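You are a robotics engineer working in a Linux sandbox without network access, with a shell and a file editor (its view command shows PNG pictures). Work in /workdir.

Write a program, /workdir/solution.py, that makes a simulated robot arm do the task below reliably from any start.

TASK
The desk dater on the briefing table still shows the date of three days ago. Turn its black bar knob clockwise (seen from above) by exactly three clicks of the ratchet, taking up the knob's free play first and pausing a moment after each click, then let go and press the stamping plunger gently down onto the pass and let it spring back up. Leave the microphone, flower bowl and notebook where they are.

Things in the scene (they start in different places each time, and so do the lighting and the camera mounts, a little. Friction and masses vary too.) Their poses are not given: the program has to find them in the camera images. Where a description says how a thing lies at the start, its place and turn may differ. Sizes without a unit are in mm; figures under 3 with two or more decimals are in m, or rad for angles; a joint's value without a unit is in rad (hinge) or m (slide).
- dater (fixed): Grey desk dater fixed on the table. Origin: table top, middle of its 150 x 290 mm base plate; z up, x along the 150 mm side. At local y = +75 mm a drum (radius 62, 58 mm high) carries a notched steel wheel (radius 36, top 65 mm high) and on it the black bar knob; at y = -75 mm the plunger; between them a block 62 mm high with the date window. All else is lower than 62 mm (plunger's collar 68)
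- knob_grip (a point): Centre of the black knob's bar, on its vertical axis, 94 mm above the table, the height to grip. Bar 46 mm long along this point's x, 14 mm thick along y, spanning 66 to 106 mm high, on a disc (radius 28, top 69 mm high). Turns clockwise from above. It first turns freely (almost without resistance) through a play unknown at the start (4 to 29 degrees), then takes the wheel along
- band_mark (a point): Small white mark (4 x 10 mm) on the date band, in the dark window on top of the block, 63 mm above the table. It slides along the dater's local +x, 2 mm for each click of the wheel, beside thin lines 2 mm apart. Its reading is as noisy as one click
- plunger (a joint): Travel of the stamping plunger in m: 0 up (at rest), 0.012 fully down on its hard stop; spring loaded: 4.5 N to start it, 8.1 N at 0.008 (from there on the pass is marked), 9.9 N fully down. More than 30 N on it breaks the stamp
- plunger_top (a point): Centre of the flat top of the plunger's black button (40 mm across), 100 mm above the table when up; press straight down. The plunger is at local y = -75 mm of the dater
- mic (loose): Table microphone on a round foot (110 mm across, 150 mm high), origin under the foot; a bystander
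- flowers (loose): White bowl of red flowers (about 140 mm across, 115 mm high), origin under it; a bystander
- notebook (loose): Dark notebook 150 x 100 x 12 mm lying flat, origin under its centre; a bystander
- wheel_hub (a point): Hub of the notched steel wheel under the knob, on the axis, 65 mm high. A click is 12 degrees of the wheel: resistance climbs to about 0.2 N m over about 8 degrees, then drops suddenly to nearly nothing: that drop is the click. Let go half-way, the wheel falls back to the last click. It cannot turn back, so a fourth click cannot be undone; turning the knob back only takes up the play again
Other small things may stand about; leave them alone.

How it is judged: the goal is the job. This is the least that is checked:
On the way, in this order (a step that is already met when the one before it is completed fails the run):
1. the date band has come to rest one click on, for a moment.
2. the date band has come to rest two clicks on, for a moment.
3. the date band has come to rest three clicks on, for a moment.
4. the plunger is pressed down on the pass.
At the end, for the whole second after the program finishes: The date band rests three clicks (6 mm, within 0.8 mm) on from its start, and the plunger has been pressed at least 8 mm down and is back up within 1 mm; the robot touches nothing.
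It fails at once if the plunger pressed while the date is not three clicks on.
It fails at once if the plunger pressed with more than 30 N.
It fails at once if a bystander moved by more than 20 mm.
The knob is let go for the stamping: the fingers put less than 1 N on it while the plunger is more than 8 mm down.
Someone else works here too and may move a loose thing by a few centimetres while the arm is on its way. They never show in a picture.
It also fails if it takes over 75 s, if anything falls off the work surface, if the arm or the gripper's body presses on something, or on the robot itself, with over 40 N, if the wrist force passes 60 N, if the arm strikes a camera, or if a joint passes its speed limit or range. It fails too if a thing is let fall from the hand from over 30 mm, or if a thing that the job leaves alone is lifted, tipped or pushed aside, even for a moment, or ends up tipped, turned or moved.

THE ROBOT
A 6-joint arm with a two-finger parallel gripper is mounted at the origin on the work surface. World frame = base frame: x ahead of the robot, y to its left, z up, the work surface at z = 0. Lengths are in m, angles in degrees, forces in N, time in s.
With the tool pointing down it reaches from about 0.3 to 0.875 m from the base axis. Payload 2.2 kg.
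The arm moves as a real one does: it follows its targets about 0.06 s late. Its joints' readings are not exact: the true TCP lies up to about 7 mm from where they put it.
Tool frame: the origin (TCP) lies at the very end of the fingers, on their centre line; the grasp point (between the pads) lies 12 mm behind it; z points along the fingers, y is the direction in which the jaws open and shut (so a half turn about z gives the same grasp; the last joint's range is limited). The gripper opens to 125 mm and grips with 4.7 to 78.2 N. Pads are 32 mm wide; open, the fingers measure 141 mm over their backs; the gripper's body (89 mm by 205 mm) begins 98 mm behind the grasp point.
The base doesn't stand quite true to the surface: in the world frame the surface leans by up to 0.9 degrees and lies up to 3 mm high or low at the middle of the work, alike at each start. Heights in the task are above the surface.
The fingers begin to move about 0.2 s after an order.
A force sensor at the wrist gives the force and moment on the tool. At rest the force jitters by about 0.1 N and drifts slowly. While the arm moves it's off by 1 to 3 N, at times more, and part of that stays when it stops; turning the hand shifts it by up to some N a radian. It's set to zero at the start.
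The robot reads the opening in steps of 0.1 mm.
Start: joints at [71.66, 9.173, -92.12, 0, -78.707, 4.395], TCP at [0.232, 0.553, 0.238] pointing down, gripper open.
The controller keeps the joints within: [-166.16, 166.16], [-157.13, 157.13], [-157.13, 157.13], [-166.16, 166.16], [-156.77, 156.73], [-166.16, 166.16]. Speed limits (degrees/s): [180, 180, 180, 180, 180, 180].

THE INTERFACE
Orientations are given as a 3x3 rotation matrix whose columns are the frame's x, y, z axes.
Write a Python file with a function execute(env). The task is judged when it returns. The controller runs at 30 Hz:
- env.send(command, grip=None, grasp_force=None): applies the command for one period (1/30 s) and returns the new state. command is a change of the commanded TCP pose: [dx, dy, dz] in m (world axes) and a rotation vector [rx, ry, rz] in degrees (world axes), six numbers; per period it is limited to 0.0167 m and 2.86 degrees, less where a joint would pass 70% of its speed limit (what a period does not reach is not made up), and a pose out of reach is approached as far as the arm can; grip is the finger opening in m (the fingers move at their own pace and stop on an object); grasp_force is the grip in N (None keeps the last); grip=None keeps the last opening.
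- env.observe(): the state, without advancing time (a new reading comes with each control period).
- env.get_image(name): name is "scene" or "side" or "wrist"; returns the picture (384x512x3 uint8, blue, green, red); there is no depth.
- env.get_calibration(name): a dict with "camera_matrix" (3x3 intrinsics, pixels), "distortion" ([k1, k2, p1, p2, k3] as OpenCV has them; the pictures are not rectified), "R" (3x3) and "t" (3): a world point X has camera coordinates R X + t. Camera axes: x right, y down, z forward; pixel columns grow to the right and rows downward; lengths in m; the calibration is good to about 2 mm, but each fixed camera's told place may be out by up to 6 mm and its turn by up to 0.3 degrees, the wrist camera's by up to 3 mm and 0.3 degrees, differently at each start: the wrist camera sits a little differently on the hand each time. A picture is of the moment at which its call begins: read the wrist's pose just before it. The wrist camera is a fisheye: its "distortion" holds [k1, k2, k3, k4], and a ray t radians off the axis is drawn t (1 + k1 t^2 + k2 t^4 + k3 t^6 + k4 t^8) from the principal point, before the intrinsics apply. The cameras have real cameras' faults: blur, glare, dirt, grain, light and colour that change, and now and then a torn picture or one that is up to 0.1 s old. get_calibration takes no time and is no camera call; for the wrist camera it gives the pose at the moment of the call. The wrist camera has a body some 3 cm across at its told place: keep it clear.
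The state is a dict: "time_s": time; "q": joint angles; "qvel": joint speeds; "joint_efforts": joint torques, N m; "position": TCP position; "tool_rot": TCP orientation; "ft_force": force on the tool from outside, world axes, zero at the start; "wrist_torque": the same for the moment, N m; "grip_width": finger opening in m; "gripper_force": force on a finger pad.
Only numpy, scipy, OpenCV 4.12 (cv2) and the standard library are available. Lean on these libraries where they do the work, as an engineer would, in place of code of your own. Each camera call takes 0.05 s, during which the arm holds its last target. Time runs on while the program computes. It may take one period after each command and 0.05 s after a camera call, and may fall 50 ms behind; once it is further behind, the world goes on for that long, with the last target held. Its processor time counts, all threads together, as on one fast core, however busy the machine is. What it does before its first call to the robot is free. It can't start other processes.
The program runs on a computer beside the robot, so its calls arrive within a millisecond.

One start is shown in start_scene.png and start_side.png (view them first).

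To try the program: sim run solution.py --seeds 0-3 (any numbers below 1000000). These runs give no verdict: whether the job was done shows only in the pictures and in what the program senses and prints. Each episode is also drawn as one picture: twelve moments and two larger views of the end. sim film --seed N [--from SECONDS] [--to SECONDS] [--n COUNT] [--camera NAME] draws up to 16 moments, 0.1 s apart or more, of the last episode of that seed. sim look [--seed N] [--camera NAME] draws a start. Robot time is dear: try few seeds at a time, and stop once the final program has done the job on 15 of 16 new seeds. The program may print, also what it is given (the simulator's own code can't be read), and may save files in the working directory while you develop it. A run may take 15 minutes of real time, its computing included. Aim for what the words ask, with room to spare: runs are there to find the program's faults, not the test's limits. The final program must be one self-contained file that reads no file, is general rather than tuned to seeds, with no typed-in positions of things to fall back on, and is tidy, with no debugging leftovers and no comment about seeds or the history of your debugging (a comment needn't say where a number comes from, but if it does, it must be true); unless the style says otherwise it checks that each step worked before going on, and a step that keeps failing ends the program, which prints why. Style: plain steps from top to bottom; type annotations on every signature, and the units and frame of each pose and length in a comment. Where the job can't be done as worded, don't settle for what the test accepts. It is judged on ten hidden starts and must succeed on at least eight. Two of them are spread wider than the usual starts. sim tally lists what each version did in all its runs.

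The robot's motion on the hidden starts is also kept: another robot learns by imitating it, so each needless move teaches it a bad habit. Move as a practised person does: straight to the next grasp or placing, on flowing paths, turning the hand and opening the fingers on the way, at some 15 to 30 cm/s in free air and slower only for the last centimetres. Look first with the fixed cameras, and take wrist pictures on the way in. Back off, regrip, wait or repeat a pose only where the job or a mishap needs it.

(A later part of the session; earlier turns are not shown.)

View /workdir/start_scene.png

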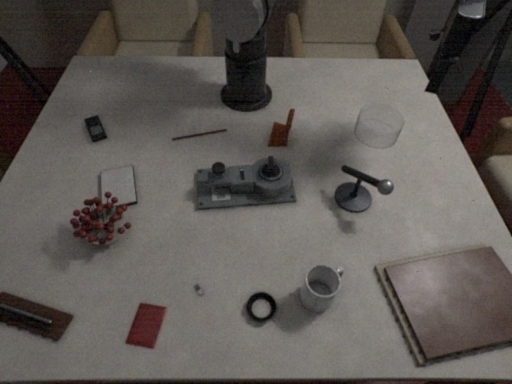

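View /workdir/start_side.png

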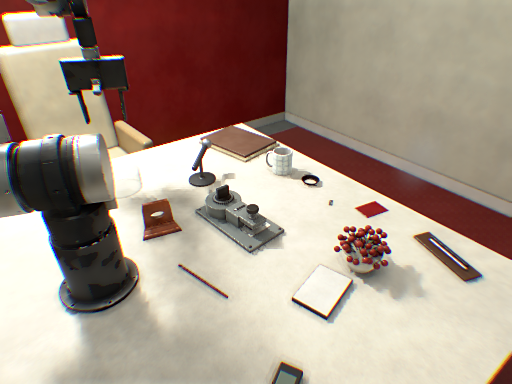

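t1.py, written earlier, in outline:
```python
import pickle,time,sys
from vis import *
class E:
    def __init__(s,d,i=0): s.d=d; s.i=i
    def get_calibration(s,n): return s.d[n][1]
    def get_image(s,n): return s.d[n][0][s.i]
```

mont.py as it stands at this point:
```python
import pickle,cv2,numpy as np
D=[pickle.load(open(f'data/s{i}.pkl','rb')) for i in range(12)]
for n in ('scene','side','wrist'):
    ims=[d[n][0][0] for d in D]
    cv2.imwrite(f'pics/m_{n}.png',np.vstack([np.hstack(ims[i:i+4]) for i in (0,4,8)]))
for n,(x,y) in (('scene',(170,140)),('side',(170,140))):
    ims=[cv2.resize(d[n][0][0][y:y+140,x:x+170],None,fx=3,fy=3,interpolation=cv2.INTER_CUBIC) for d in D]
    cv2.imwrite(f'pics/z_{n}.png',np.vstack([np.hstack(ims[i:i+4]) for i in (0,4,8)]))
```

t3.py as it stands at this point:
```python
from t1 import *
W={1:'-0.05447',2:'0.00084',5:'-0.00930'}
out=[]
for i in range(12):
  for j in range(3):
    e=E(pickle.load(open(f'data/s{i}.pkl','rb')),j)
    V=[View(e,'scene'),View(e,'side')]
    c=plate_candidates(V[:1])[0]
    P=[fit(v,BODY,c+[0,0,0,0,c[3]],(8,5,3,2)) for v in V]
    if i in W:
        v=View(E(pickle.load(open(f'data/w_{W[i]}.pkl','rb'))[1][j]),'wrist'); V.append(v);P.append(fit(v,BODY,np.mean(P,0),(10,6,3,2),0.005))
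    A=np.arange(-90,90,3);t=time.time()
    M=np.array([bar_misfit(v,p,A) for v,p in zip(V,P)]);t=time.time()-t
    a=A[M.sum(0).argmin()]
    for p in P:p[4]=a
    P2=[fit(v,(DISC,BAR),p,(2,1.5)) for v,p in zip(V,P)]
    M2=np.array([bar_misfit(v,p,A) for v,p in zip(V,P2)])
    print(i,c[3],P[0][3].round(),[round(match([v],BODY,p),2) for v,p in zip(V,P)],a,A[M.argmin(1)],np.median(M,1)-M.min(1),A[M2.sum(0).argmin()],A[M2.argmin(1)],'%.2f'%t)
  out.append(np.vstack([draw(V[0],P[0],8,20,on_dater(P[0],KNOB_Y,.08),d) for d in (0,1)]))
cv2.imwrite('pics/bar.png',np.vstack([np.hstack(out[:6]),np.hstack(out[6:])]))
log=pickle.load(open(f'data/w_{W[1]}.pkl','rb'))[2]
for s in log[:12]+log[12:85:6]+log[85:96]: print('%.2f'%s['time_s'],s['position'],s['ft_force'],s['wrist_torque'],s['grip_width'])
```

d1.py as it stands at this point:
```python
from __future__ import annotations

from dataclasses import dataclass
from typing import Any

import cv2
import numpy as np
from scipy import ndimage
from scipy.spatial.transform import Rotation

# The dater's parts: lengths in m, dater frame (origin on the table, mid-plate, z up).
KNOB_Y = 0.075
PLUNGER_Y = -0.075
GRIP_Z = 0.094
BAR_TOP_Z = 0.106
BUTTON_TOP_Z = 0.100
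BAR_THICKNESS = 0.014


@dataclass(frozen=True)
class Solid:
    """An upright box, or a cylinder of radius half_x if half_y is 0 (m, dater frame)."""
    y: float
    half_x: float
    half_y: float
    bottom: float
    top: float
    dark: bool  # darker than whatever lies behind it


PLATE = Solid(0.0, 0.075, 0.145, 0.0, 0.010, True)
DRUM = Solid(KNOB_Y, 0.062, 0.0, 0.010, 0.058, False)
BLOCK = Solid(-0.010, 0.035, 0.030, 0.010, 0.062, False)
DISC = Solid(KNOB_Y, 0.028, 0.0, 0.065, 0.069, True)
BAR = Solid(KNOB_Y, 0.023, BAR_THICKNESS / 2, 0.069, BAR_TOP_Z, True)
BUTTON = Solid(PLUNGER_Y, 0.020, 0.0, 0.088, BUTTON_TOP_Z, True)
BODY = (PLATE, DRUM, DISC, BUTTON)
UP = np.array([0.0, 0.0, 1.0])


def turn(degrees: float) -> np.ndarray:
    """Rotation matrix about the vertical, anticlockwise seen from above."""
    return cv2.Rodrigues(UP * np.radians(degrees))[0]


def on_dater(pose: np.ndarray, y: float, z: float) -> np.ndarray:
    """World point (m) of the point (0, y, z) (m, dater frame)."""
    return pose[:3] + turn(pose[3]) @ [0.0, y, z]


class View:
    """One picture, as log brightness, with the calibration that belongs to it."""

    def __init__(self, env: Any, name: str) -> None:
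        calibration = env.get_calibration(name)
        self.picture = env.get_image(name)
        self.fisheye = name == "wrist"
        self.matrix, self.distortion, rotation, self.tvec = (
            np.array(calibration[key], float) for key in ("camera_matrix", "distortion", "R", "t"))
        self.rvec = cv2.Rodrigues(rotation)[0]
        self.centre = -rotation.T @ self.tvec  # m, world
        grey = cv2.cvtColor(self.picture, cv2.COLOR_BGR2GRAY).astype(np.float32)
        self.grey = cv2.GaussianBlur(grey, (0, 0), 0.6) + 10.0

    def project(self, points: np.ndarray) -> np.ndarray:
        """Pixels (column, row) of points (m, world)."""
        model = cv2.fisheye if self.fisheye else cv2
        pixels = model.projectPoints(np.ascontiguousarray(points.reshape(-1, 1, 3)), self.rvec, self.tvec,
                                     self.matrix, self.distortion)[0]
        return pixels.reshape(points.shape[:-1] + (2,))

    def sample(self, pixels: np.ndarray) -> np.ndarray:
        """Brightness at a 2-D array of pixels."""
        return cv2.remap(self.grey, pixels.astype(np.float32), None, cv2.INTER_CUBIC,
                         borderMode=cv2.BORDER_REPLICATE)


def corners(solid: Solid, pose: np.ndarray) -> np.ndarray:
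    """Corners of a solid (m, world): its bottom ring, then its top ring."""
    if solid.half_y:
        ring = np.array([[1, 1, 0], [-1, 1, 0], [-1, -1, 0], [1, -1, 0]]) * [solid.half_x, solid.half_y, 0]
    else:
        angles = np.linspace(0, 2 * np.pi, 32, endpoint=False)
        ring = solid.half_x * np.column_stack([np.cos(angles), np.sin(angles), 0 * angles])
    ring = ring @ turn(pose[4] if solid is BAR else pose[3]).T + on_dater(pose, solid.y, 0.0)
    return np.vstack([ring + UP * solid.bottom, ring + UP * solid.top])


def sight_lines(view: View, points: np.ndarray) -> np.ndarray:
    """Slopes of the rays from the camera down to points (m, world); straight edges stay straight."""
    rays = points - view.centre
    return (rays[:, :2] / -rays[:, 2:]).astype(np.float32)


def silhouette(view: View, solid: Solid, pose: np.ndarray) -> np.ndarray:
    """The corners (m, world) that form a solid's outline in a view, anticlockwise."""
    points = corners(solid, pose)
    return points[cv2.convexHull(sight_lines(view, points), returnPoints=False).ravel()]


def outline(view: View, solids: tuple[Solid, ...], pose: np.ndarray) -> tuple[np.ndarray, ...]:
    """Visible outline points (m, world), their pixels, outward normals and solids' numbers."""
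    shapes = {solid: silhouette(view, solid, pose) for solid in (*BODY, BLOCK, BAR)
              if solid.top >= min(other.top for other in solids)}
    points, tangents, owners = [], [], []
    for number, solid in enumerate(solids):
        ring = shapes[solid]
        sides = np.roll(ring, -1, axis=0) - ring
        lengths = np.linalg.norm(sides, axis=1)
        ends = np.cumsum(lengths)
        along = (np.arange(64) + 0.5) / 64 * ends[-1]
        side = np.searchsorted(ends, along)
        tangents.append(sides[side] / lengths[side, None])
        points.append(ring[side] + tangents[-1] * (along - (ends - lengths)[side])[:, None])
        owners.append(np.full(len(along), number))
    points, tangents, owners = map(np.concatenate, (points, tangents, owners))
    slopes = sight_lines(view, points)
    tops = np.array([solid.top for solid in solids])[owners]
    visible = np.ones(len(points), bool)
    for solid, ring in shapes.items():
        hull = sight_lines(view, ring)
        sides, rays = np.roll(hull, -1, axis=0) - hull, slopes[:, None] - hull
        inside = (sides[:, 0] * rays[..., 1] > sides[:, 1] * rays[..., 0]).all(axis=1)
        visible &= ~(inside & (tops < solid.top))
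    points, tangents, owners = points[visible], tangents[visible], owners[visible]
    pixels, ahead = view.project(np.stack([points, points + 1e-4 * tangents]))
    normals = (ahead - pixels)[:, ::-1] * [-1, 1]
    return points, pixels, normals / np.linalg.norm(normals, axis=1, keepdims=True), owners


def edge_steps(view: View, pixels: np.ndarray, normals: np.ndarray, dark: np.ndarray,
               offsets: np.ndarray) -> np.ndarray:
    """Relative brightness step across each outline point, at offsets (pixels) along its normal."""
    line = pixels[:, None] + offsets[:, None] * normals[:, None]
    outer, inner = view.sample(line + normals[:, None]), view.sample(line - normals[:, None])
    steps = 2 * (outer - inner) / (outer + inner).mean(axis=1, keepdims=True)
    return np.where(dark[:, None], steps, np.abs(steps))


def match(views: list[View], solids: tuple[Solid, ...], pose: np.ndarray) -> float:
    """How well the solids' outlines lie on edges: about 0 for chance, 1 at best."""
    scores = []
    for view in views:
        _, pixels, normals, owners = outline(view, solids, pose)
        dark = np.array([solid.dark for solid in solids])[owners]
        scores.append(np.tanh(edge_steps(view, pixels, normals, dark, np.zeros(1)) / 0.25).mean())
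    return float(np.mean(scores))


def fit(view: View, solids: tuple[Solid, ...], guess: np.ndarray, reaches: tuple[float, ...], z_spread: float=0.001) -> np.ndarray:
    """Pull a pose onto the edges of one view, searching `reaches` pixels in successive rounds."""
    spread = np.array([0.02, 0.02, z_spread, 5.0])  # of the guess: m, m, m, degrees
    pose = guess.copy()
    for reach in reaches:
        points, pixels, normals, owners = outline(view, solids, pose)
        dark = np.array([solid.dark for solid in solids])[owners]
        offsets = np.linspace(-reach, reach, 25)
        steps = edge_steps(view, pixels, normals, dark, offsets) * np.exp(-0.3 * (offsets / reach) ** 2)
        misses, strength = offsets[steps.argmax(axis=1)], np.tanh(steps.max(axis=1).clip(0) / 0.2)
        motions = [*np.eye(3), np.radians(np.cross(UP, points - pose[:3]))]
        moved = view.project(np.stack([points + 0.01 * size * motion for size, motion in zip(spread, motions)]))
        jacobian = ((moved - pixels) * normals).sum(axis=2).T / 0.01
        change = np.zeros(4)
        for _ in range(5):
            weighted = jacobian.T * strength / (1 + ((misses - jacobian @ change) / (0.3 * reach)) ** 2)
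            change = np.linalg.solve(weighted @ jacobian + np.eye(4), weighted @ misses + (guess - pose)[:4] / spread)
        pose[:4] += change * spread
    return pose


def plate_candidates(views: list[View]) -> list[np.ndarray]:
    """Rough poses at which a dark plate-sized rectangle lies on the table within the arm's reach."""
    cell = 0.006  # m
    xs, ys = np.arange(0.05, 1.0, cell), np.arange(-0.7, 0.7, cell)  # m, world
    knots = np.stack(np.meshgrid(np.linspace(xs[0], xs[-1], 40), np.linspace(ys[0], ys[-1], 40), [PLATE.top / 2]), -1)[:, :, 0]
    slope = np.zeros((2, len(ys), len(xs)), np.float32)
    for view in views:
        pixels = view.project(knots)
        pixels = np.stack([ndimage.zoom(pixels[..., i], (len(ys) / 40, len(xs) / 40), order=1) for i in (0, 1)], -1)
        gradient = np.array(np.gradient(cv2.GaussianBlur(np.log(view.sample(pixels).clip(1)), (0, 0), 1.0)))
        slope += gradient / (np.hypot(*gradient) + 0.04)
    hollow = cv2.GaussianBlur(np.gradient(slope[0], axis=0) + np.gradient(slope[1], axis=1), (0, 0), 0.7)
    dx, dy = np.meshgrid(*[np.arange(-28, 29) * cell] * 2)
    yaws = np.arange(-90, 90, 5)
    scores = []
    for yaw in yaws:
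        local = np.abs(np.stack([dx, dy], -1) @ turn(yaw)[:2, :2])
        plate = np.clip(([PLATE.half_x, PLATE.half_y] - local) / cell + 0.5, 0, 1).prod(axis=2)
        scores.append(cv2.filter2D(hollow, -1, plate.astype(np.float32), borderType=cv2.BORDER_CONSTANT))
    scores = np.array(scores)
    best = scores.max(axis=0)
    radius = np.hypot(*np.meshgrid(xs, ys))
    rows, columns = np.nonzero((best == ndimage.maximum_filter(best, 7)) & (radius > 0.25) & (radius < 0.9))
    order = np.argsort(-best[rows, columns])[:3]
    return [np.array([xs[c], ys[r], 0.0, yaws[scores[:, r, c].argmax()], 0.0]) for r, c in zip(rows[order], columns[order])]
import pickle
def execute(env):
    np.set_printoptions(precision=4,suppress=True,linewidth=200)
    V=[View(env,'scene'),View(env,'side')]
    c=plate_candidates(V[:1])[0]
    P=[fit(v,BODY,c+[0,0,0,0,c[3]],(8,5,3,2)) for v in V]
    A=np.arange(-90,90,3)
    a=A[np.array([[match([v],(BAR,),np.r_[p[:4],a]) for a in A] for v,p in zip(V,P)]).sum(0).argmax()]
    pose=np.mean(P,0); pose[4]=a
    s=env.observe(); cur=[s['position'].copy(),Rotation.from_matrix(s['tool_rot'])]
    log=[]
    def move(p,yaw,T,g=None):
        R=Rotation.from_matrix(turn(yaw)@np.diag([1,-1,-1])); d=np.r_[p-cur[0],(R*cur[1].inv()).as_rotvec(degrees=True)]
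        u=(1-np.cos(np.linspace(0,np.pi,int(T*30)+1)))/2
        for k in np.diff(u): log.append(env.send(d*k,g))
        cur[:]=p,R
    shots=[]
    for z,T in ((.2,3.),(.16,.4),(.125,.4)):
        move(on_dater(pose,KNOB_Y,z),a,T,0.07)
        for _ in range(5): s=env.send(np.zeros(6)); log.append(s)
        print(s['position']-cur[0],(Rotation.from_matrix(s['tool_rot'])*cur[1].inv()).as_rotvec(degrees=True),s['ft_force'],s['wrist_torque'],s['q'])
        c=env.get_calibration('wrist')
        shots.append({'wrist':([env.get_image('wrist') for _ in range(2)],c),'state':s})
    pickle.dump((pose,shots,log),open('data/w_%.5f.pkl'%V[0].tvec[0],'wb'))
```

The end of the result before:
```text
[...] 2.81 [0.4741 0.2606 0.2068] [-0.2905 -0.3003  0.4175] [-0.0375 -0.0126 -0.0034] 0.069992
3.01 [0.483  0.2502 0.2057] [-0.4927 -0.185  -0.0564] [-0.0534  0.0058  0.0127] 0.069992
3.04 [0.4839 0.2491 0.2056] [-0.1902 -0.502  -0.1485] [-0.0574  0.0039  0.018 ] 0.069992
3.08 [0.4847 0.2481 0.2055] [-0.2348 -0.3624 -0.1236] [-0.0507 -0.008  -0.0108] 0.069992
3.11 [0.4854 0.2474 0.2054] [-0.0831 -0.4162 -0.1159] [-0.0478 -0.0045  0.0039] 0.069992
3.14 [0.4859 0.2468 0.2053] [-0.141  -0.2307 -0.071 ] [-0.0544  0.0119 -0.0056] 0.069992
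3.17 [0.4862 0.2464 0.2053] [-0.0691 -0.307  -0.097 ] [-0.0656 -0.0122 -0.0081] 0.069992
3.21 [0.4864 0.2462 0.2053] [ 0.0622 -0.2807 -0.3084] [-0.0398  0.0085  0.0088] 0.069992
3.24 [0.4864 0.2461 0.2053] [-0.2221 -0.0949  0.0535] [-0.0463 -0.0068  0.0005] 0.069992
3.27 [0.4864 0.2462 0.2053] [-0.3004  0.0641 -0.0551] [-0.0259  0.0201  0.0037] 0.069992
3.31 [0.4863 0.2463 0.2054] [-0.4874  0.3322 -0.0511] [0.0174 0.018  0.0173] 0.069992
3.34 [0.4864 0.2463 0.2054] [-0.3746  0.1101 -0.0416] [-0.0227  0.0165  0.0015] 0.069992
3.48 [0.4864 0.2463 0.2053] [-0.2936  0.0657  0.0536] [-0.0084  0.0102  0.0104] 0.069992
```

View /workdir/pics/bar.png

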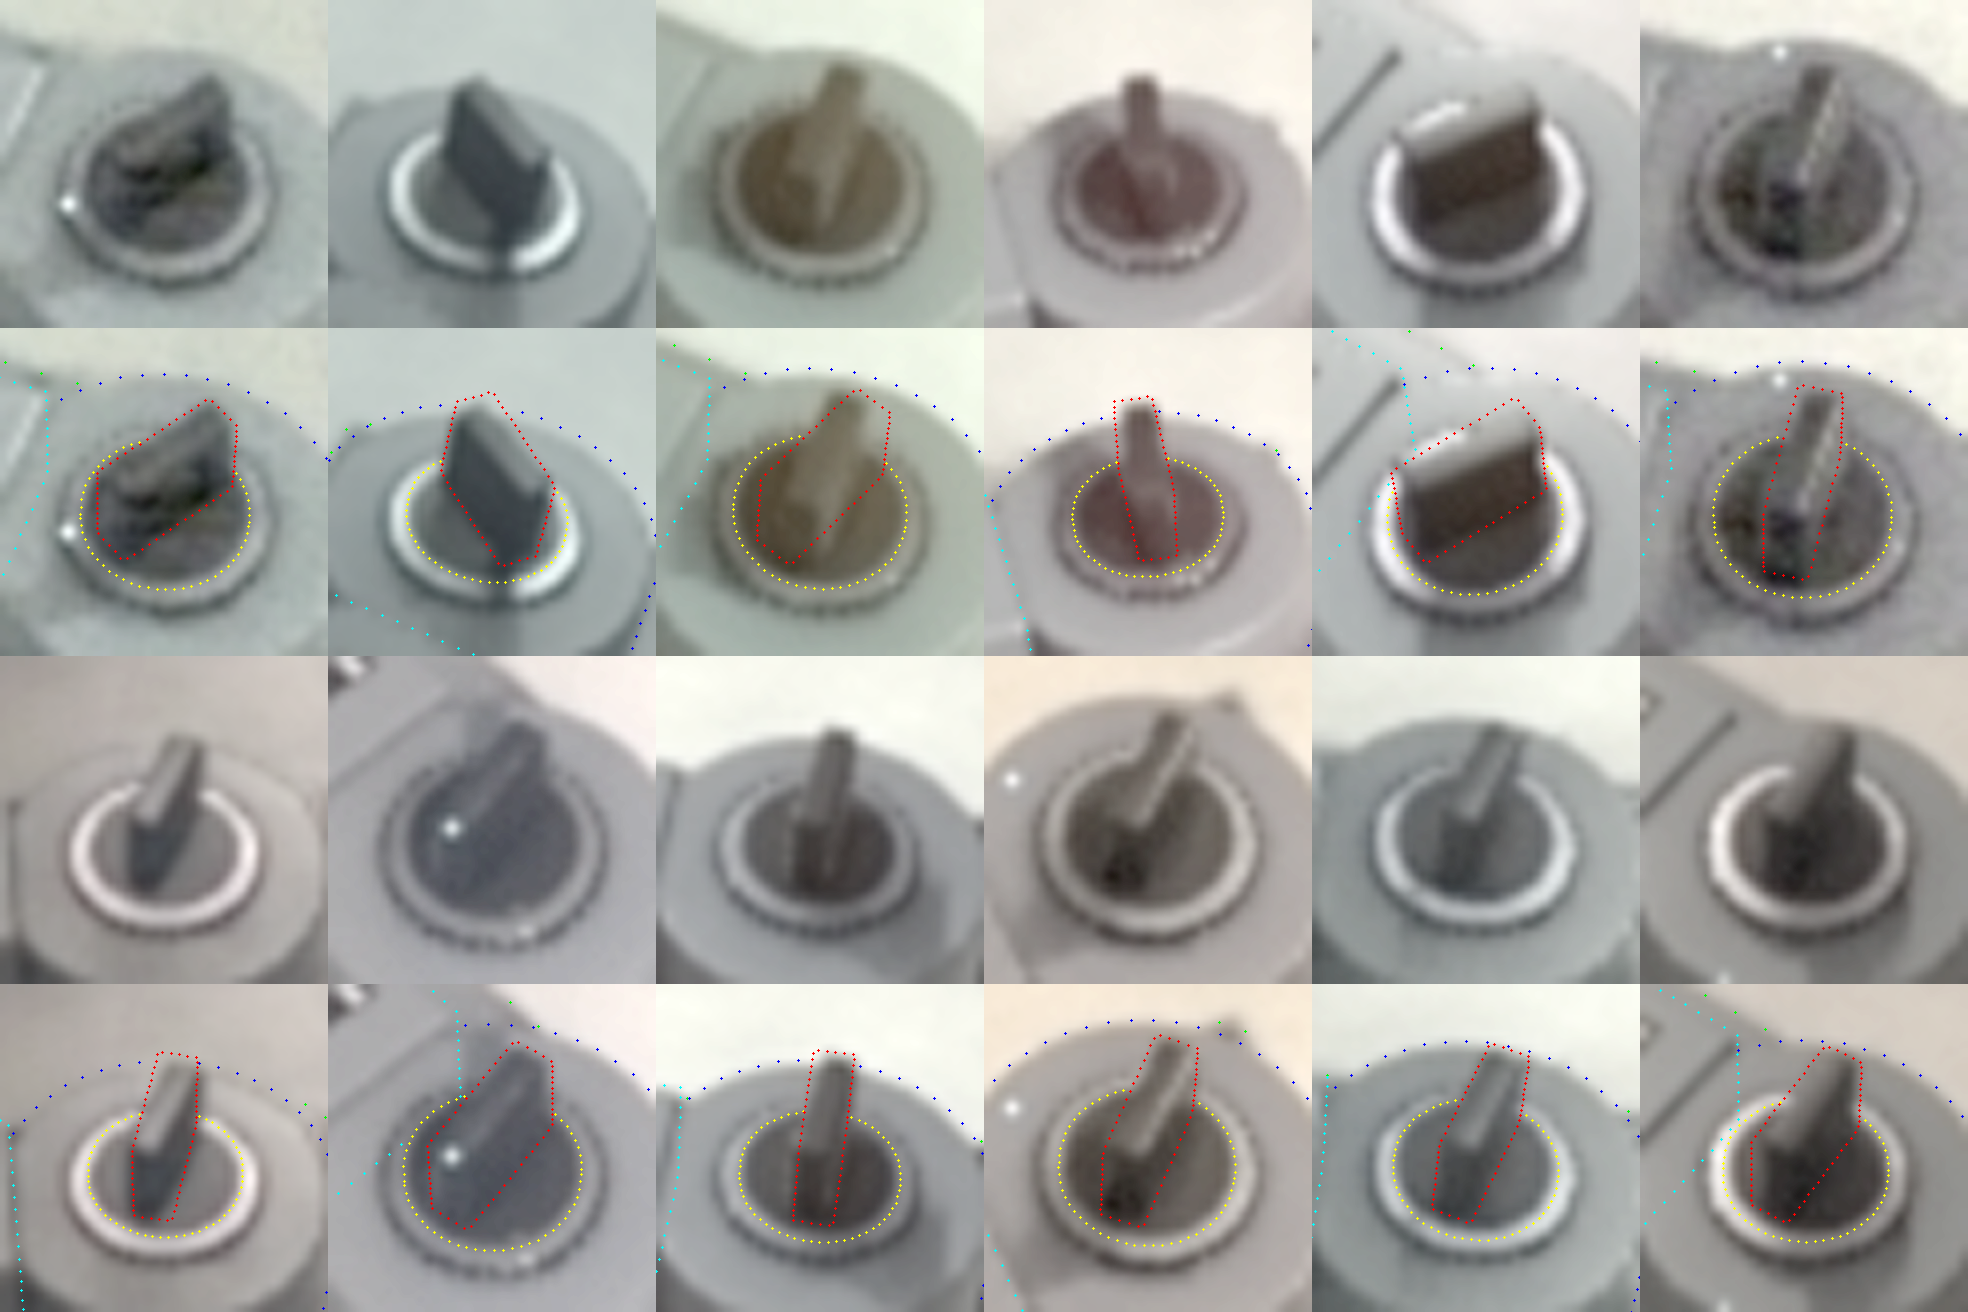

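```bash
cd /workdir; cat >> vis.py <<'E'


def bar_scores(view, pose, yaws):
    cell=0.001
    half=32
    centre=on_dater(pose,KNOB_Y,BAR_TOP_Z-0.002)
    sq=np.array([[-1,-1,0],[1,-1,0],[1,1,0],[-1,1,0]])
    out=[]
    for yaw in yaws:
        quad=view.project(centre+sq*half*cell@turn(yaw).T)
        H=cv2.getPerspectiveTransform(np.float32((sq[:,:2]+1)*half),np.float32(quad))
        patch=np.log(cv2.warpPerspective(view.grey,H,(2*half+1,)*2,flags=cv2.INTER_CUBIC|cv2.WARP_INVERSE_MAP))
        g=np.array(np.gradient(patch)); m=np.hypot(*g)
        g/=m+0.02
        a=g[0][half-10:half+11,half-19:half+20]
        out.append([(a.mean(1)**2).mean(), (a**2).mean()-(g[1][half-10:half+11,half-19:half+20]**2).mean()])
        if yaw==0: p0=patch
    return np.array(out).T,p0
E
cat > t4.py <<'E'
from t1 import *
W={1:'-0.05447',2:'0.00084',5:'-0.00930'}
out={0:[],1:[],2:[]}
for i in range(12):
  for j in range(3):
    e=E(pickle.load(open(f'data/s{i}.pkl','rb')),j)
    V=[View(e,'scene'),View(e,'side')]
    c=plate_candidates(V[:1])[0]
    P=[fit(v,BODY,c+[0,0,0,0,c[3]],(8,5,3,2)) for v in V]
    if i in W:
        v=View(E(pickle.load(open(f'data/w_{W[i]}.pkl','rb'))[1][j]),'wrist'); V.append(v);P.append(fit(v,BODY,np.mean(P,0),(10,6,3,2),0.005))
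    A=np.arange(-90,90,2);t=time.time()
    R=[bar_scores(v,p,A) for v,p in zip(V,P)];t=time.time()-t
    print(i,[(A[r[0].argmax(1)].tolist(),r[0][0].max().round(2).item().__round__(2)) for r in R],'%.2f'%t)
    for k,(s,p) in enumerate(R):
        if j==0 or k==2:
            im=cv2.cvtColor(cv2.resize(cv2.normalize(p,None,0,255,cv2.NORM_MINMAX).astype(np.uint8),(260,260)),8)
            a=np.radians(A[s[0].argmax()]);d=np.array([np.cos(a),np.sin(a)])*125
            cv2.line(im,(130+d).astype(int).tolist(),(130-d).astype(int).tolist(),(0,0,255));out[k].append(im)
o=out[0]+out[1]+out[2]+[0*im]*3
cv2.imwrite('pics/bar.png',np.vstack([np.hstack(o[i:i+6]) for i in range(0,36,6)]))
E
OPENBLAS_NUM_THREADS=1 python3 t4.py
```

View /workdir/pics/bar.png

```text
0 [([-52, -52], 0.31), ([-44, -48], 0.45)] 0.03
0 [([-52, -50], 0.31), ([-44, -46], 0.45)] 0.03
0 [([-54, -52], 0.32), ([-46, -46], 0.45)] 0.03
1 [([24, 26], 0.4), ([36, 44], 0.33), ([26, 24], 0.21)] 0.05
1 [([24, 26], 0.4), ([36, 46], 0.32), ([26, 24], 0.24)] 0.05
1 [([24, 26], 0.4), ([36, 44], 0.32), ([26, 26], 0.24)] 0.04
2 [([-40, -18], 0.17), ([-18, -20], 0.5), ([-22, -22], 0.2)] 0.04
2 [([-40, -16], 0.17), ([-18, -20], 0.49), ([-22, -24], 0.22)] 0.04
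2 [([-40, -16], 0.18), ([-18, -20], 0.49), ([-22, -24], 0.23)] 0.04
3 [([-6, 6], 0.2), ([10, 10], 0.4)] 0.03
3 [([-6, 6], 0.2), ([10, 12], 0.39)] 0.03
3 [([0, 6], 0.19), ([10, 10], 0.4)] 0.03
4 [([-62, -66], 0.45), ([-62, -58], 0.31)] 0.03
4 [([-62, -66], 0.45), ([-62, -56], 0.3)] 0.04
4 [([-62, -66], 0.45), ([-62, -58], 0.31)] 0.03
5 [([-20, -16], 0.23), ([-16, -14], 0.45), ([-20, -14], 0.24)] 0.04
5 [([-18, -16], 0.24), ([-12, -12], 0.44), ([-18, -10], 0.25)] 0.04
5 [([-18, -16], 0.21), ([-12, -10], 0.43), ([-18, -12], 0.2)] 0.04
6 [([-22, -26], 0.26), ([-28, -20], 0.45)] 0.04
6 [([-22, -26], 0.27), ([-28, -18], 0.44)] 0.03
6 [([-22, -26], 0.27), ([-28, -18], 0.44)] 0.04
7 [([-44, -40], 0.18), ([-36, -36], 0.34)] 0.04
7 [([-44, -40], 0.18), ([-36, -36], 0.34)] 0.03
7 [([-44, -40], 0.18), ([-36, -36], 0.34)] 0.03
8 [([-6, -18], 0.27), ([-16, -14], 0.45)] 0.03
8 [([-6, -18], 0.27), ([-14, -14], 0.45)] 0.03
8 [([-6, -18], 0.26), ([-16, -14], 0.45)] 0.03
9 [([-32, -26], 0.24), ([-24, -18], 0.46)] 0.03
9 [([-30, -28], 0.24), ([-24, -18], 0.46)] 0.03
9 [([-32, -28], 0.25), ([-24, -18], 0.46)] 0.03
10 [([-24, -26], 0.21), ([-26, -24], 0.46)] 0.03
10 [([-24, -26], 0.21), ([-26, -24], 0.45)] 0.03
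10 [([-24, -26], 0.21), ([-26, -24], 0.45)] 0.03
11 [([-22, -36], 0.35), ([-32, -26], 0.38)] 0.03
11 [([-22, -36], 0.34), ([-30, -26], 0.34)] 0.03
11 [([-24, -36], 0.34), ([-30, -26], 0.34)] 0.03
```

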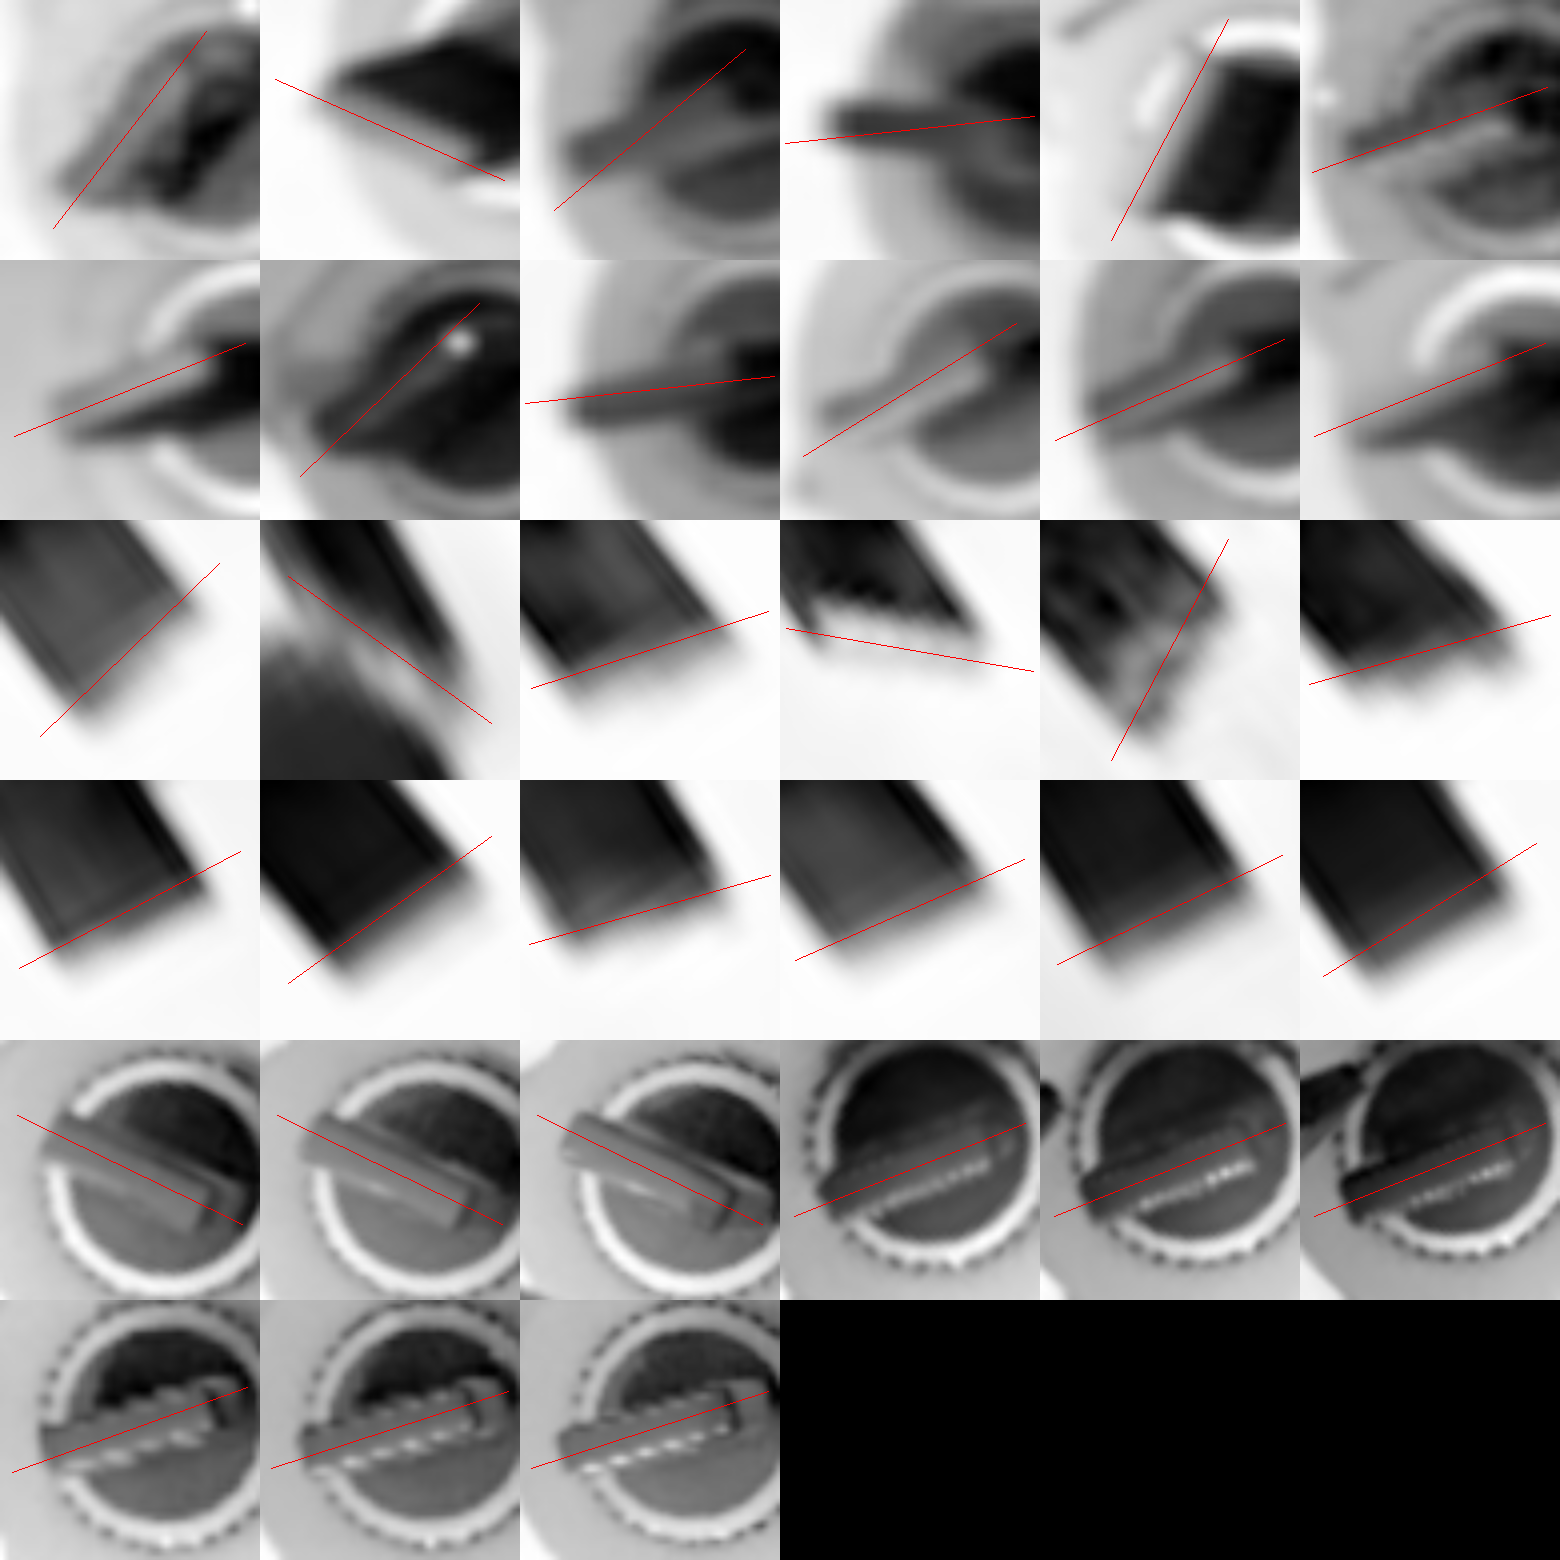

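```bash
cd /workdir; cat > solution.py <<'E'
"""Set the desk dater three clicks on, then stamp the pass.

The dater is found by fitting its known outlines to the pictures; the clicks and the
stamping stroke are felt with the wrist's force sensor.

Units: m, degrees, N, N m, s. A dater pose is [x, y, z, yaw, bar yaw]: the dater's origin
(m, world) and the headings of its x axis and of the knob's bar (degrees, world).
"""
from typing import Any, NamedTuple

import cv2
import numpy as np
from scipy import ndimage

PERIOD = 1 / 30  # s
UP = np.array([0.0, 0.0, 1.0])  # world

# Places on the dater: m, dater frame (origin on the table in the middle of the plate, z up).
KNOB_Y = 0.075
PLUNGER_Y = -0.075
BAR_TOP_Z = 0.106
BUTTON_TOP_Z = 0.100

# Heights of the TCP: m, dater frame.
LOOK_Z = 0.165  # for the wrist pictures
GRIP_Z = 0.094 - 0.012  # puts the grasp point at the bar's grip height
HOP_Z = 0.155  # of the control points of the arc from the knob to the plunger
PRESS_FROM_Z = BUTTON_TOP_Z + 0.012
END_Z = BUTTON_TOP_Z + 0.040

# Finger openings: m, along the tool's y.
LOOK_OPENING = 0.065
CLEAR_OPENING = 0.036
BAR_THICKNESS = 0.014

TRAVEL_SPEED = 0.28  # m/s
NEAR_SPEED = 0.16  # m/s
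CLICKS = 3


class StepFailed(Exception):
    """A step did not work, so the job cannot go on."""


# ---------------------------------------------------------------- the dater's shape

class Solid(NamedTuple):
    """An upright box, or a cylinder of radius half_x if half_y is 0 (m, dater frame)."""
    y: float
    half_x: float
    half_y: float
    bottom: float
    top: float
    dark: bool  # darker than what is seen around it


PLATE = Solid(0.0, 0.075, 0.145, 0.0, 0.010, True)
DRUM = Solid(KNOB_Y, 0.062, 0.0, 0.010, 0.058, False)
BLOCK = Solid(-0.010, 0.035, 0.030, 0.010, 0.062, False)
DISC = Solid(KNOB_Y, 0.028, 0.0, 0.065, 0.069, True)
BAR = Solid(KNOB_Y, 0.023, BAR_THICKNESS / 2, 0.069, BAR_TOP_Z, True)
BUTTON = Solid(PLUNGER_Y, 0.020, 0.0, 0.088, BUTTON_TOP_Z, True)
FITTED = (PLATE, DRUM, DISC, BUTTON)  # the block and the bar only hide parts of these
SQUARE = np.array([[-1, -1, 0], [1, -1, 0], [1, 1, 0], [-1, 1, 0]])


def turn(degrees: float) -> np.ndarray:
    """Rotation matrix about the vertical, anticlockwise seen from above."""
    return cv2.Rodrigues(UP * np.radians(degrees))[0]


def on_dater(pose: np.ndarray, y: float, z: float) -> np.ndarray:
    """World position (m) of the point (0, y, z) (m, dater frame)."""
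    return pose[:3] + turn(pose[3]) @ [0.0, y, z]


def corners(solid: Solid, pose: np.ndarray) -> np.ndarray:
    """Corners of a solid (m, world)."""
    if solid.half_y:
        ring = SQUARE * [solid.half_x, solid.half_y, 0.0]
    else:
        angles = np.linspace(0, 2 * np.pi, 32, endpoint=False)
        ring = solid.half_x * np.column_stack([np.cos(angles), np.sin(angles), np.zeros(32)])
    ring = ring @ turn(pose[4] if solid is BAR else pose[3]).T + on_dater(pose, solid.y, 0.0)
    return np.vstack([ring + UP * solid.bottom, ring + UP * solid.top])


# ---------------------------------------------------------------- seeing

class View:
    """A new picture from one camera, with the calibration that belongs to it."""

    def __init__(self, env: Any, name: str) -> None:
        calibration = env.get_calibration(name)
        grey = cv2.cvtColor(env.get_image(name), cv2.COLOR_BGR2GRAY).astype(np.float32)
        self.grey = cv2.GaussianBlur(grey, (0, 0), 0.6)
        self.lens = cv2.fisheye if name == "wrist" else cv2
        self.matrix, self.distortion, rotation, self.tvec = (
            np.array(calibration[key], float) for key in ("camera_matrix", "distortion", "R", "t"))
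        self.rvec = cv2.Rodrigues(rotation)[0]
        self.centre = -rotation.T @ self.tvec  # m, world

    def project(self, points: np.ndarray) -> np.ndarray:
        """Pixels (column, row) of points (m, world)."""
        pixels, _ = self.lens.projectPoints(np.ascontiguousarray(points.reshape(-1, 1, 3)),
                                            self.rvec, self.tvec, self.matrix, self.distortion)
        return pixels.reshape(points.shape[:-1] + (2,))

    def slopes(self, points: np.ndarray) -> np.ndarray:
        """Slopes of the rays down to points (m, world): a picture free of lens distortion."""
        rays = points - self.centre
        return (rays[:, :2] / -rays[:, 2:]).astype(np.float32)

    def sample(self, pixels: np.ndarray) -> np.ndarray:
        """Brightness at a 2-D array of pixels, raised a little so that ratios stay calm in the dark."""
        return 10.0 + cv2.remap(self.grey, pixels.astype(np.float32), None, cv2.INTER_CUBIC,
                                borderMode=cv2.BORDER_REPLICATE).clip(0)

    def top_view(self, centre: np.ndarray, shape: tuple[int, int], cell: float) -> np.ndarray:
        """Log brightness on a level grid about centre (m, world): rows along y, columns along x, cell in m."""
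        knots = 24
        ys, xs = (np.linspace(-0.5, 0.5, knots) * (count - 1) * cell for count in shape)
        pixels = self.project(centre + np.dstack(np.meshgrid(xs, ys, [0.0])))
        zoom = np.array(shape) / knots
        return np.log(self.sample(np.dstack(
            [ndimage.zoom(pixels[..., axis], zoom, order=1, mode="nearest") for axis in (0, 1)])))


def outline(view: View, pose: np.ndarray) -> tuple[np.ndarray, ...]:
    """Visible outline points (m, world), their pixels, outward normals (pixels) and `dark` flags."""
    count = 64  # points on each solid
    rings = {}
    for solid in (*FITTED, BLOCK, BAR):
        ring = corners(solid, pose)
        rings[solid] = ring[cv2.convexHull(view.slopes(ring), returnPoints=False).ravel()]

    points, tangents = [], []
    for solid in FITTED:
        ring = np.vstack([rings[solid], rings[solid][:1]])
        along = np.append(0.0, np.cumsum(np.linalg.norm(np.diff(view.slopes(ring), axis=0), axis=1)))
        share, side = np.modf(np.interp((np.arange(count) + 0.5) / count * along[-1], along, np.arange(len(ring))))
        tangents.append(np.diff(ring, axis=0)[side.astype(int)])
        points.append(ring[side.astype(int)] + share[:, None] * tangents[-1])
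    points, tangents = np.vstack(points), np.vstack(tangents)
    tops = np.repeat([solid.top for solid in FITTED], count)
    dark = np.repeat([solid.dark for solid in FITTED], count)

    seen = np.ones(len(points), bool)
    for solid, ring in rings.items():
        hull = view.slopes(ring)
        sides, rays = np.roll(hull, -1, axis=0) - hull, view.slopes(points)[:, None] - hull
        inside = (sides[:, 0] * rays[..., 1] > sides[:, 1] * rays[..., 0]).all(axis=1)
        seen &= ~(inside & (tops < solid.top))

    pixels, ahead = view.project(np.stack([points, points + 0.01 * tangents])[:, seen])
    normals = (ahead - pixels)[:, ::-1] * [-1, 1]
    return points[seen], pixels, normals / np.linalg.norm(normals, axis=1, keepdims=True), dark[seen]


def edge_steps(view: View, pixels: np.ndarray, normals: np.ndarray, dark: np.ndarray,
               offsets: np.ndarray) -> np.ndarray:
    """Relative step in brightness across each outline point, at offsets (pixels) along its normal."""
    line = pixels[:, None] + offsets[:, None] * normals[:, None]
    outer, inner = view.sample(line + normals[:, None]), view.sample(line - normals[:, None])
    steps = 2 * (outer - inner) / (outer + inner).mean(axis=1, keepdims=True)
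    return np.where(dark[:, None], steps, np.abs(steps))


class Fit(NamedTuple):
    pose: np.ndarray  # dater pose
    match: float  # about 0.2 by chance, 1 if the whole outline lies on strong edges


def fit(view: View, guess: np.ndarray, reaches: tuple[float, ...], z_spread: float = 0.001) -> Fit:
    """Pull a dater pose onto the edges in a view, searching `reaches` pixels in successive rounds."""
    spread = np.array([0.02, 0.02, z_spread, 5.0])  # doubt in the guess: m (world x, y, z), degrees
    pose = guess.copy()
    for reach in reaches:
        points, pixels, normals, dark = outline(view, pose)
        offsets = np.linspace(-reach, reach, 25)
        steps = edge_steps(view, pixels, normals, dark, offsets) * np.exp(-0.3 * (offsets / reach) ** 2)
        misses, strength = offsets[steps.argmax(axis=1)], np.tanh(steps.max(axis=1).clip(0) / 0.2)
        motions = [*np.eye(3), np.radians(np.cross(UP, points - pose[:3]))]
        moved = view.project(np.stack([points + 0.01 * size * motion for size, motion in zip(spread, motions)]))
        jacobian = ((moved - pixels) * normals).sum(axis=2).T / 0.01
        change = np.zeros(4)
        for _ in range(5):  # reweighted least squares, so that stray edges count for little
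            weighted = jacobian.T * strength / (1 + ((misses - jacobian @ change) / (0.3 * reach)) ** 2)
            change = np.linalg.solve(weighted @ jacobian + np.eye(4),
                                     weighted @ misses + (guess - pose)[:4] / spread)
        pose[:4] += change * spread
    _, pixels, normals, dark = outline(view, pose)
    return Fit(pose, float(np.tanh(edge_steps(view, pixels, normals, dark, np.zeros(1)) / 0.25).mean()))


def plate_candidates(view: View) -> list[np.ndarray]:
    """Rough dater poses at which a dark, plate-sized rectangle lies within the arm's reach."""
    centre, shape, cell = np.array([0.5, 0.0, PLATE.top / 2]), (241, 161), 0.006  # m, world
    slope = np.array(np.gradient(cv2.GaussianBlur(view.top_view(centre, shape, cell), (0, 0), 1.0)))
    slope /= np.hypot(*slope) + 0.04
    # Summed over a rectangle, this divergence is the brightening outwards along its border.
    hollow = cv2.GaussianBlur(np.gradient(slope[0], axis=0) + np.gradient(slope[1], axis=1), (0, 0), 0.7)
    around = np.dstack(np.meshgrid(*[np.arange(-28, 29) * cell] * 2))  # m, world axes
    yaws = np.arange(-90, 90, 4)
    scores = []
    for yaw in yaws:
        margin = [PLATE.half_x, PLATE.half_y] - np.abs(around @ turn(yaw)[:2, :2])
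        plate = np.clip(margin / cell + 0.5, 0, 1).prod(axis=2).astype(np.float32)
        scores.append(cv2.filter2D(hollow, -1, plate, borderType=cv2.BORDER_CONSTANT))
    best, best_yaw = np.max(scores, axis=0), yaws[np.argmax(scores, axis=0)]
    rows, columns = np.indices(shape)
    x, y = centre[0] + (columns - shape[1] // 2) * cell, centre[1] + (rows - shape[0] // 2) * cell
    peaks = (best == ndimage.maximum_filter(best, 7)) & (np.hypot(x, y) > 0.25) & (np.hypot(x, y) < 0.9)
    return [np.array([x[peaks][i], y[peaks][i], 0.0, best_yaw[peaks][i] + flip, best_yaw[peaks][i]])
            for i in np.argsort(-best[peaks])[:3] for flip in (0, 180)]


def bar_scores(view: View, pose: np.ndarray, yaws: np.ndarray) -> np.ndarray:
    """How strongly straight edges run along the top of the bar at each of the yaws (degrees, world)."""
    top = view.top_view(on_dater(pose, KNOB_Y, BAR_TOP_Z - 0.002), (65, 65), 0.001)
    scores = []
    for yaw in yaws:
        turned = cv2.warpAffine(top, cv2.getRotationMatrix2D((32, 32), float(yaw), 1.0), top.shape,
                                flags=cv2.INTER_CUBIC)
        across, along = np.array(np.gradient(turned))[:, 22:43, 13:52]
        scores.append(np.mean((across / (np.hypot(across, along) + 0.02)).mean(axis=1) ** 2))
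    return np.array(scores)


# ---------------------------------------------------------------- moving

class Arm:
    """Moves the downward-pointing tool and keeps count of what has been commanded."""

    def __init__(self, env: Any) -> None:
        self.env = env
        self.state = env.observe()
        self.target = np.array(self.state["position"], float)  # commanded TCP: m, world
        self.target_yaw = self.yaw()  # commanded heading: degrees, world
        self.zero = np.zeros(4)

    def yaw(self) -> float:
        """Measured heading of the tool's x axis (degrees, world)."""
        rotation = self.state["tool_rot"]
        return float(np.degrees(np.arctan2(rotation[1][0], rotation[0][0])))

    def load(self) -> np.ndarray:
        """Force on the tool (N, world x, y, z) and moment about the vertical (N m) since the last tare."""
        return np.append(self.state["ft_force"], self.state["wrist_torque"][2]) - self.zero

    def step(self, shift: np.ndarray, spin: float = 0.0, grip: float | None = None,
             force: float | None = None) -> None:
        """One period: shift (m, world), spin (degrees, anticlockwise), opening (m) and grip force (N)."""
        self.state = self.env.send(np.append(shift, UP * spin), grip=grip, grasp_force=force)
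        self.target = self.target + shift
        self.target_yaw += spin

    def hold(self, seconds: float, grip: float | None = None, force: float | None = None) -> np.ndarray:
        """Keep the arm still and return the mean load."""
        loads = []
        for _ in range(round(seconds / PERIOD)):
            self.step(np.zeros(3), grip=grip, force=force)
            loads.append(self.load())
        return np.mean(loads, axis=0)

    def glide(self, controls: list[np.ndarray], speed: float, spin: float = 0.0, grip: float | None = None,
              grip_from: float = 0.0, end_speed: float = 0.0) -> None:
        """Follow the Bezier curve from here by way of controls (m, world) at up to speed (m/s).

        On the way the hand turns by spin (degrees), and the fingers go to grip (m) once the
        share grip_from of the way is done.
        """
        share = np.linspace(0, 1, 200)[:, None]
        curve = np.array([self.target, *controls])[:, None]
        while len(curve) > 1:
            curve = (1 - share) * curve[:-1] + share * curve[1:]
        along = np.append(0.0, np.cumsum(np.linalg.norm(np.diff(curve[0], axis=0), axis=1)))  # m
        ramp = np.sin(np.linspace(0, np.pi / 2, round(speed / 0.6 / PERIOD) + 2)[1:-1]) ** 2
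        cruise = np.ones(max(0, round(along[-1] / speed / PERIOD) - len(ramp)))
        pace = np.concatenate([ramp * speed, cruise * speed, end_speed + ramp[::-1] * (speed - end_speed)])
        first_yaw = self.target_yaw
        for done in np.cumsum(pace) / pace.sum():
            point = np.array([np.interp(done * along[-1], along, axis) for axis in curve[0].T])
            self.step(point - self.target, first_yaw + done * spin - self.target_yaw,
                      grip if done >= grip_from else None)
            if np.linalg.norm(self.load()[:3]) > 22.0:
                raise StepFailed("the hand met something on its way")

    def give_way(self) -> np.ndarray:
        """The shift (m, world) for one period that eases the force between the hand and the fixed knob."""
        force = self.load()[:3]
        return np.clip(1.5e-5 * (force - force.clip(-1.0, 1.0)), -0.0004, 0.0004)


# ---------------------------------------------------------------- the steps

def find_dater(env: Any) -> np.ndarray:
    """The dater's pose as the two fixed cameras agree on it."""
    for names in [("scene", "side"), ("side", "scene")] * 3:
        views = [View(env, name) for name in names]
        first = max((fit(views[0], guess, (8, 5, 3, 2)) for guess in plate_candidates(views[0])),
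                    key=lambda found: found.match)
        second = fit(views[1], first.pose, (8, 5, 3, 2))
        if first.match + second.match > 1.1 and np.linalg.norm((first.pose - second.pose)[:3]) < 0.035:
            pose = (first.pose + second.pose) / 2
            yaws = np.arange(-90, 90, 2)
            pose[4] = yaws[np.argmax(bar_scores(views[0], first.pose, yaws) + bar_scores(views[1], second.pose, yaws))]
            return pose
    raise StepFailed("the fixed cameras do not show the dater")


def reach_over_knob(arm: Arm, pose: np.ndarray) -> None:
    """Cross above the bystanders and sink towards the knob, turning the jaws to its bar."""
    over = on_dater(pose, KNOB_Y, LOOK_Z)  # m, world
    swing = np.degrees(np.arctan2(over[1], over[0]) - np.arctan2(arm.target[1], arm.target[0]))
    spins = (pose[4] - arm.target_yaw) % 180 + np.array([-360, -180, 0, 180])
    # Of the equal grasps, take the one that keeps the last joint most central half-way through the turning.
    spin = spins[np.argmin(np.abs(arm.state["q"][5] + swing - spins + 15))]
    arm.glide([np.append(over[:2], arm.target[2]), over], TRAVEL_SPEED, spin, LOOK_OPENING)
    arm.hold(2 * PERIOD)


def look_closely(env: Any, rough: np.ndarray) -> np.ndarray:
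    """The dater's pose as two wrist pictures agree on it."""
    poses: list[np.ndarray] = []
    yaws = rough[4] + np.arange(-30, 31)
    for _ in range(8):
        view = View(env, "wrist")
        pose, match = fit(view, rough, (12, 8, 4, 2, 1.5), z_spread=0.005)
        if match < 0.45:
            continue
        pose[4] = yaws[bar_scores(view, pose, yaws).argmax()]
        for other in poses:
            if np.linalg.norm((pose - other)[:3]) < 0.002 and abs(pose[4] - other[4]) < 5:
                return (pose + other) / 2
        poses.append(pose)
    raise StepFailed("the wrist camera does not show the dater clearly")


def grip_knob(arm: Arm, pose: np.ndarray) -> None:
    """Lower the fingers astride the bar and close them, letting the bar centre the hand."""
    arm.state = arm.env.observe()
    arm.target, arm.target_yaw = np.array(arm.state["position"]), arm.yaw()
    spin = (pose[4] - arm.target_yaw + 90) % 180 - 90
    arm.glide([on_dater(pose, KNOB_Y, z) for z in (LOOK_Z - 0.01, BAR_TOP_Z + 0.02, GRIP_Z)],
              NEAR_SPEED, spin, CLEAR_OPENING)
    arm.hold(2 * PERIOD, grip=0.0, force=8.0)
    arm.zero += arm.hold(5 * PERIOD)
    for _ in range(60):
        arm.step(arm.give_way())
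        if arm.state["grip_width"] < BAR_THICKNESS + 0.001:
            break
    for _ in range(10):
        arm.step(arm.give_way(), force=35.0)
    if abs(arm.state["grip_width"] - BAR_THICKNESS) > 0.003:
        raise StepFailed("the fingers did not close on the bar")


def turn_one_click(arm: Arm, limit: float) -> None:
    start, peak = arm.target_yaw, 0.0
    while True:
        arm.step(arm.give_way(), -15 * PERIOD)
        moment = arm.load()[3]
        peak = max(peak, moment)
        if peak > 0.11 and moment < 0.45 * peak:
            break
        if start - arm.target_yaw > limit or moment > 0.6:
            raise StepFailed("no click")
    for _ in range(18):
        arm.step(arm.give_way())


def let_go(arm: Arm) -> None:
    """Open the fingers clear of the bar."""
    for _ in range(45):
        arm.step(np.zeros(3), grip=CLEAR_OPENING)
        if arm.state["grip_width"] > BAR_THICKNESS + 0.004:
            return
    raise StepFailed("the fingers did not open")


def stamp(arm: Arm, pose: np.ndarray) -> None:
    arm.glide([arm.target + UP * (HOP_Z - GRIP_Z), on_dater(pose, PLUNGER_Y, HOP_Z), on_dater(pose, PLUNGER_Y, PRESS_FROM_Z)],
              0.2, grip=0.0, grip_from=0.3)
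    arm.zero += arm.hold(0.2)
    while arm.load()[2] < 11.5 and arm.target[2] > pose[2] + 0.075:
        arm.step(-UP * 0.012 * PERIOD)
    arm.hold(0.2)
    arm.glide([on_dater(pose, PLUNGER_Y, END_Z)], 0.1)


def execute(env: Any) -> None:
    arm = Arm(env)
    try:
        pose = find_dater(env)
        reach_over_knob(arm, pose)
        pose = look_closely(env, pose)
        grip_knob(arm, pose)
        for click in range(CLICKS):
            turn_one_click(arm, 17 if click else 50)
        let_go(arm)
        stamp(arm, pose)
    except StepFailed as reason:
        print(f"Stopped: {reason}.")
E
cat > wrap.txt <<'E'

import pickle as _pk
_exec=execute
class _Env:
    def __init__(s,e): s.e=e; s.log=[]; s.shots=[]; s.marks=[]
    def __getattr__(s,n): return getattr(s.e,n)
    def send(s,c,grip=None,grasp_force=None):
        st=s.e.send(c,grip=grip,grasp_force=grasp_force); s.log.append(dict(st,cmd=np.array(c))); return st
    def get_image(s,n):
        c=s.e.get_calibration(n); im=s.e.get_image(n); s.shots.append((n,im,c)); return im
def execute(env):
    np.set_printoptions(precision=4,suppress=True,linewidth=200)
    e=_Env(env); G=globals(); old={}
    def w(n,f):
        def g(*a,**k):
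            i=len(e.log); r=None
            try:
                r=f(*a,**k); return r
            finally: e.marks.append((n,i,len(e.log),r))
        return g
    for n in ('find_dater','reach_over_knob','look_closely','grip_knob','turn_one_click','let_go','stamp','hop_to_plunger','press_plunger','release_plunger'):
        if n in G: old[n]=G[n]; G[n]=w(n,G[n])
    try: _exec(e)
    finally:
        G.update(old)
        e.get_image('wrist')
        k='%.5f'%e.shots[0][2]['t'][0]; print('KEY',k)
        _pk.dump((e.log,e.shots,e.marks),open('data/r_%s.pkl'%k,'wb'))
E
cat > run.sh <<'E'
cat solution.py wrap.txt > dev.py; sim run dev.py --seeds $1 | tee out.txt | grep -v -e KEY -e printed:
awk '/^seed .*: /{s=$2+0} /KEY/{system("mv data/r_"$2".pkl data/r"s".pkl")}' out.txt
E
cat > dump.py <<'E'
import pickle,sys,numpy as np
np.set_printoptions(precision=2,suppress=True,linewidth=200,floatmode='fixed')
log,shots,marks=pickle.load(open(f'data/r{sys.argv[1]}.pkl','rb'))
C=np.cumsum([s['cmd'] for s in log],0); i0=marks[3][1]
yaw=lambda s:np.degrees(np.arctan2(s['tool_rot'][1,0],s['tool_rot'][0,0]))
C=C-C[i0]+np.r_[log[i0]['position'],0,0,yaw(log[i0])]
for n,a,b,r in marks:
    print('##',n,a,b,None if r is None else np.round(r,4).tolist())
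    if n in sys.argv[2:]:
        for i in range(a,b):
            s=log[i];print('%.2f'%s['time_s'],s['position']*1e3,(C[i,:3]-s['position'])*1e3,'%.1f %.1f'%(C[i,5],yaw(s)),s['ft_force'],'M %.3f w %.1f g %.0f'%(s['wrist_torque'][2],s['grip_width']*1e3,s['gripper_force']))
E
bash run.sh 0; python3 dump.py 0 grip_knob turn_one_click let_go stamp | cut -c1-130 > o.txt; head -n 250 o.txt
```

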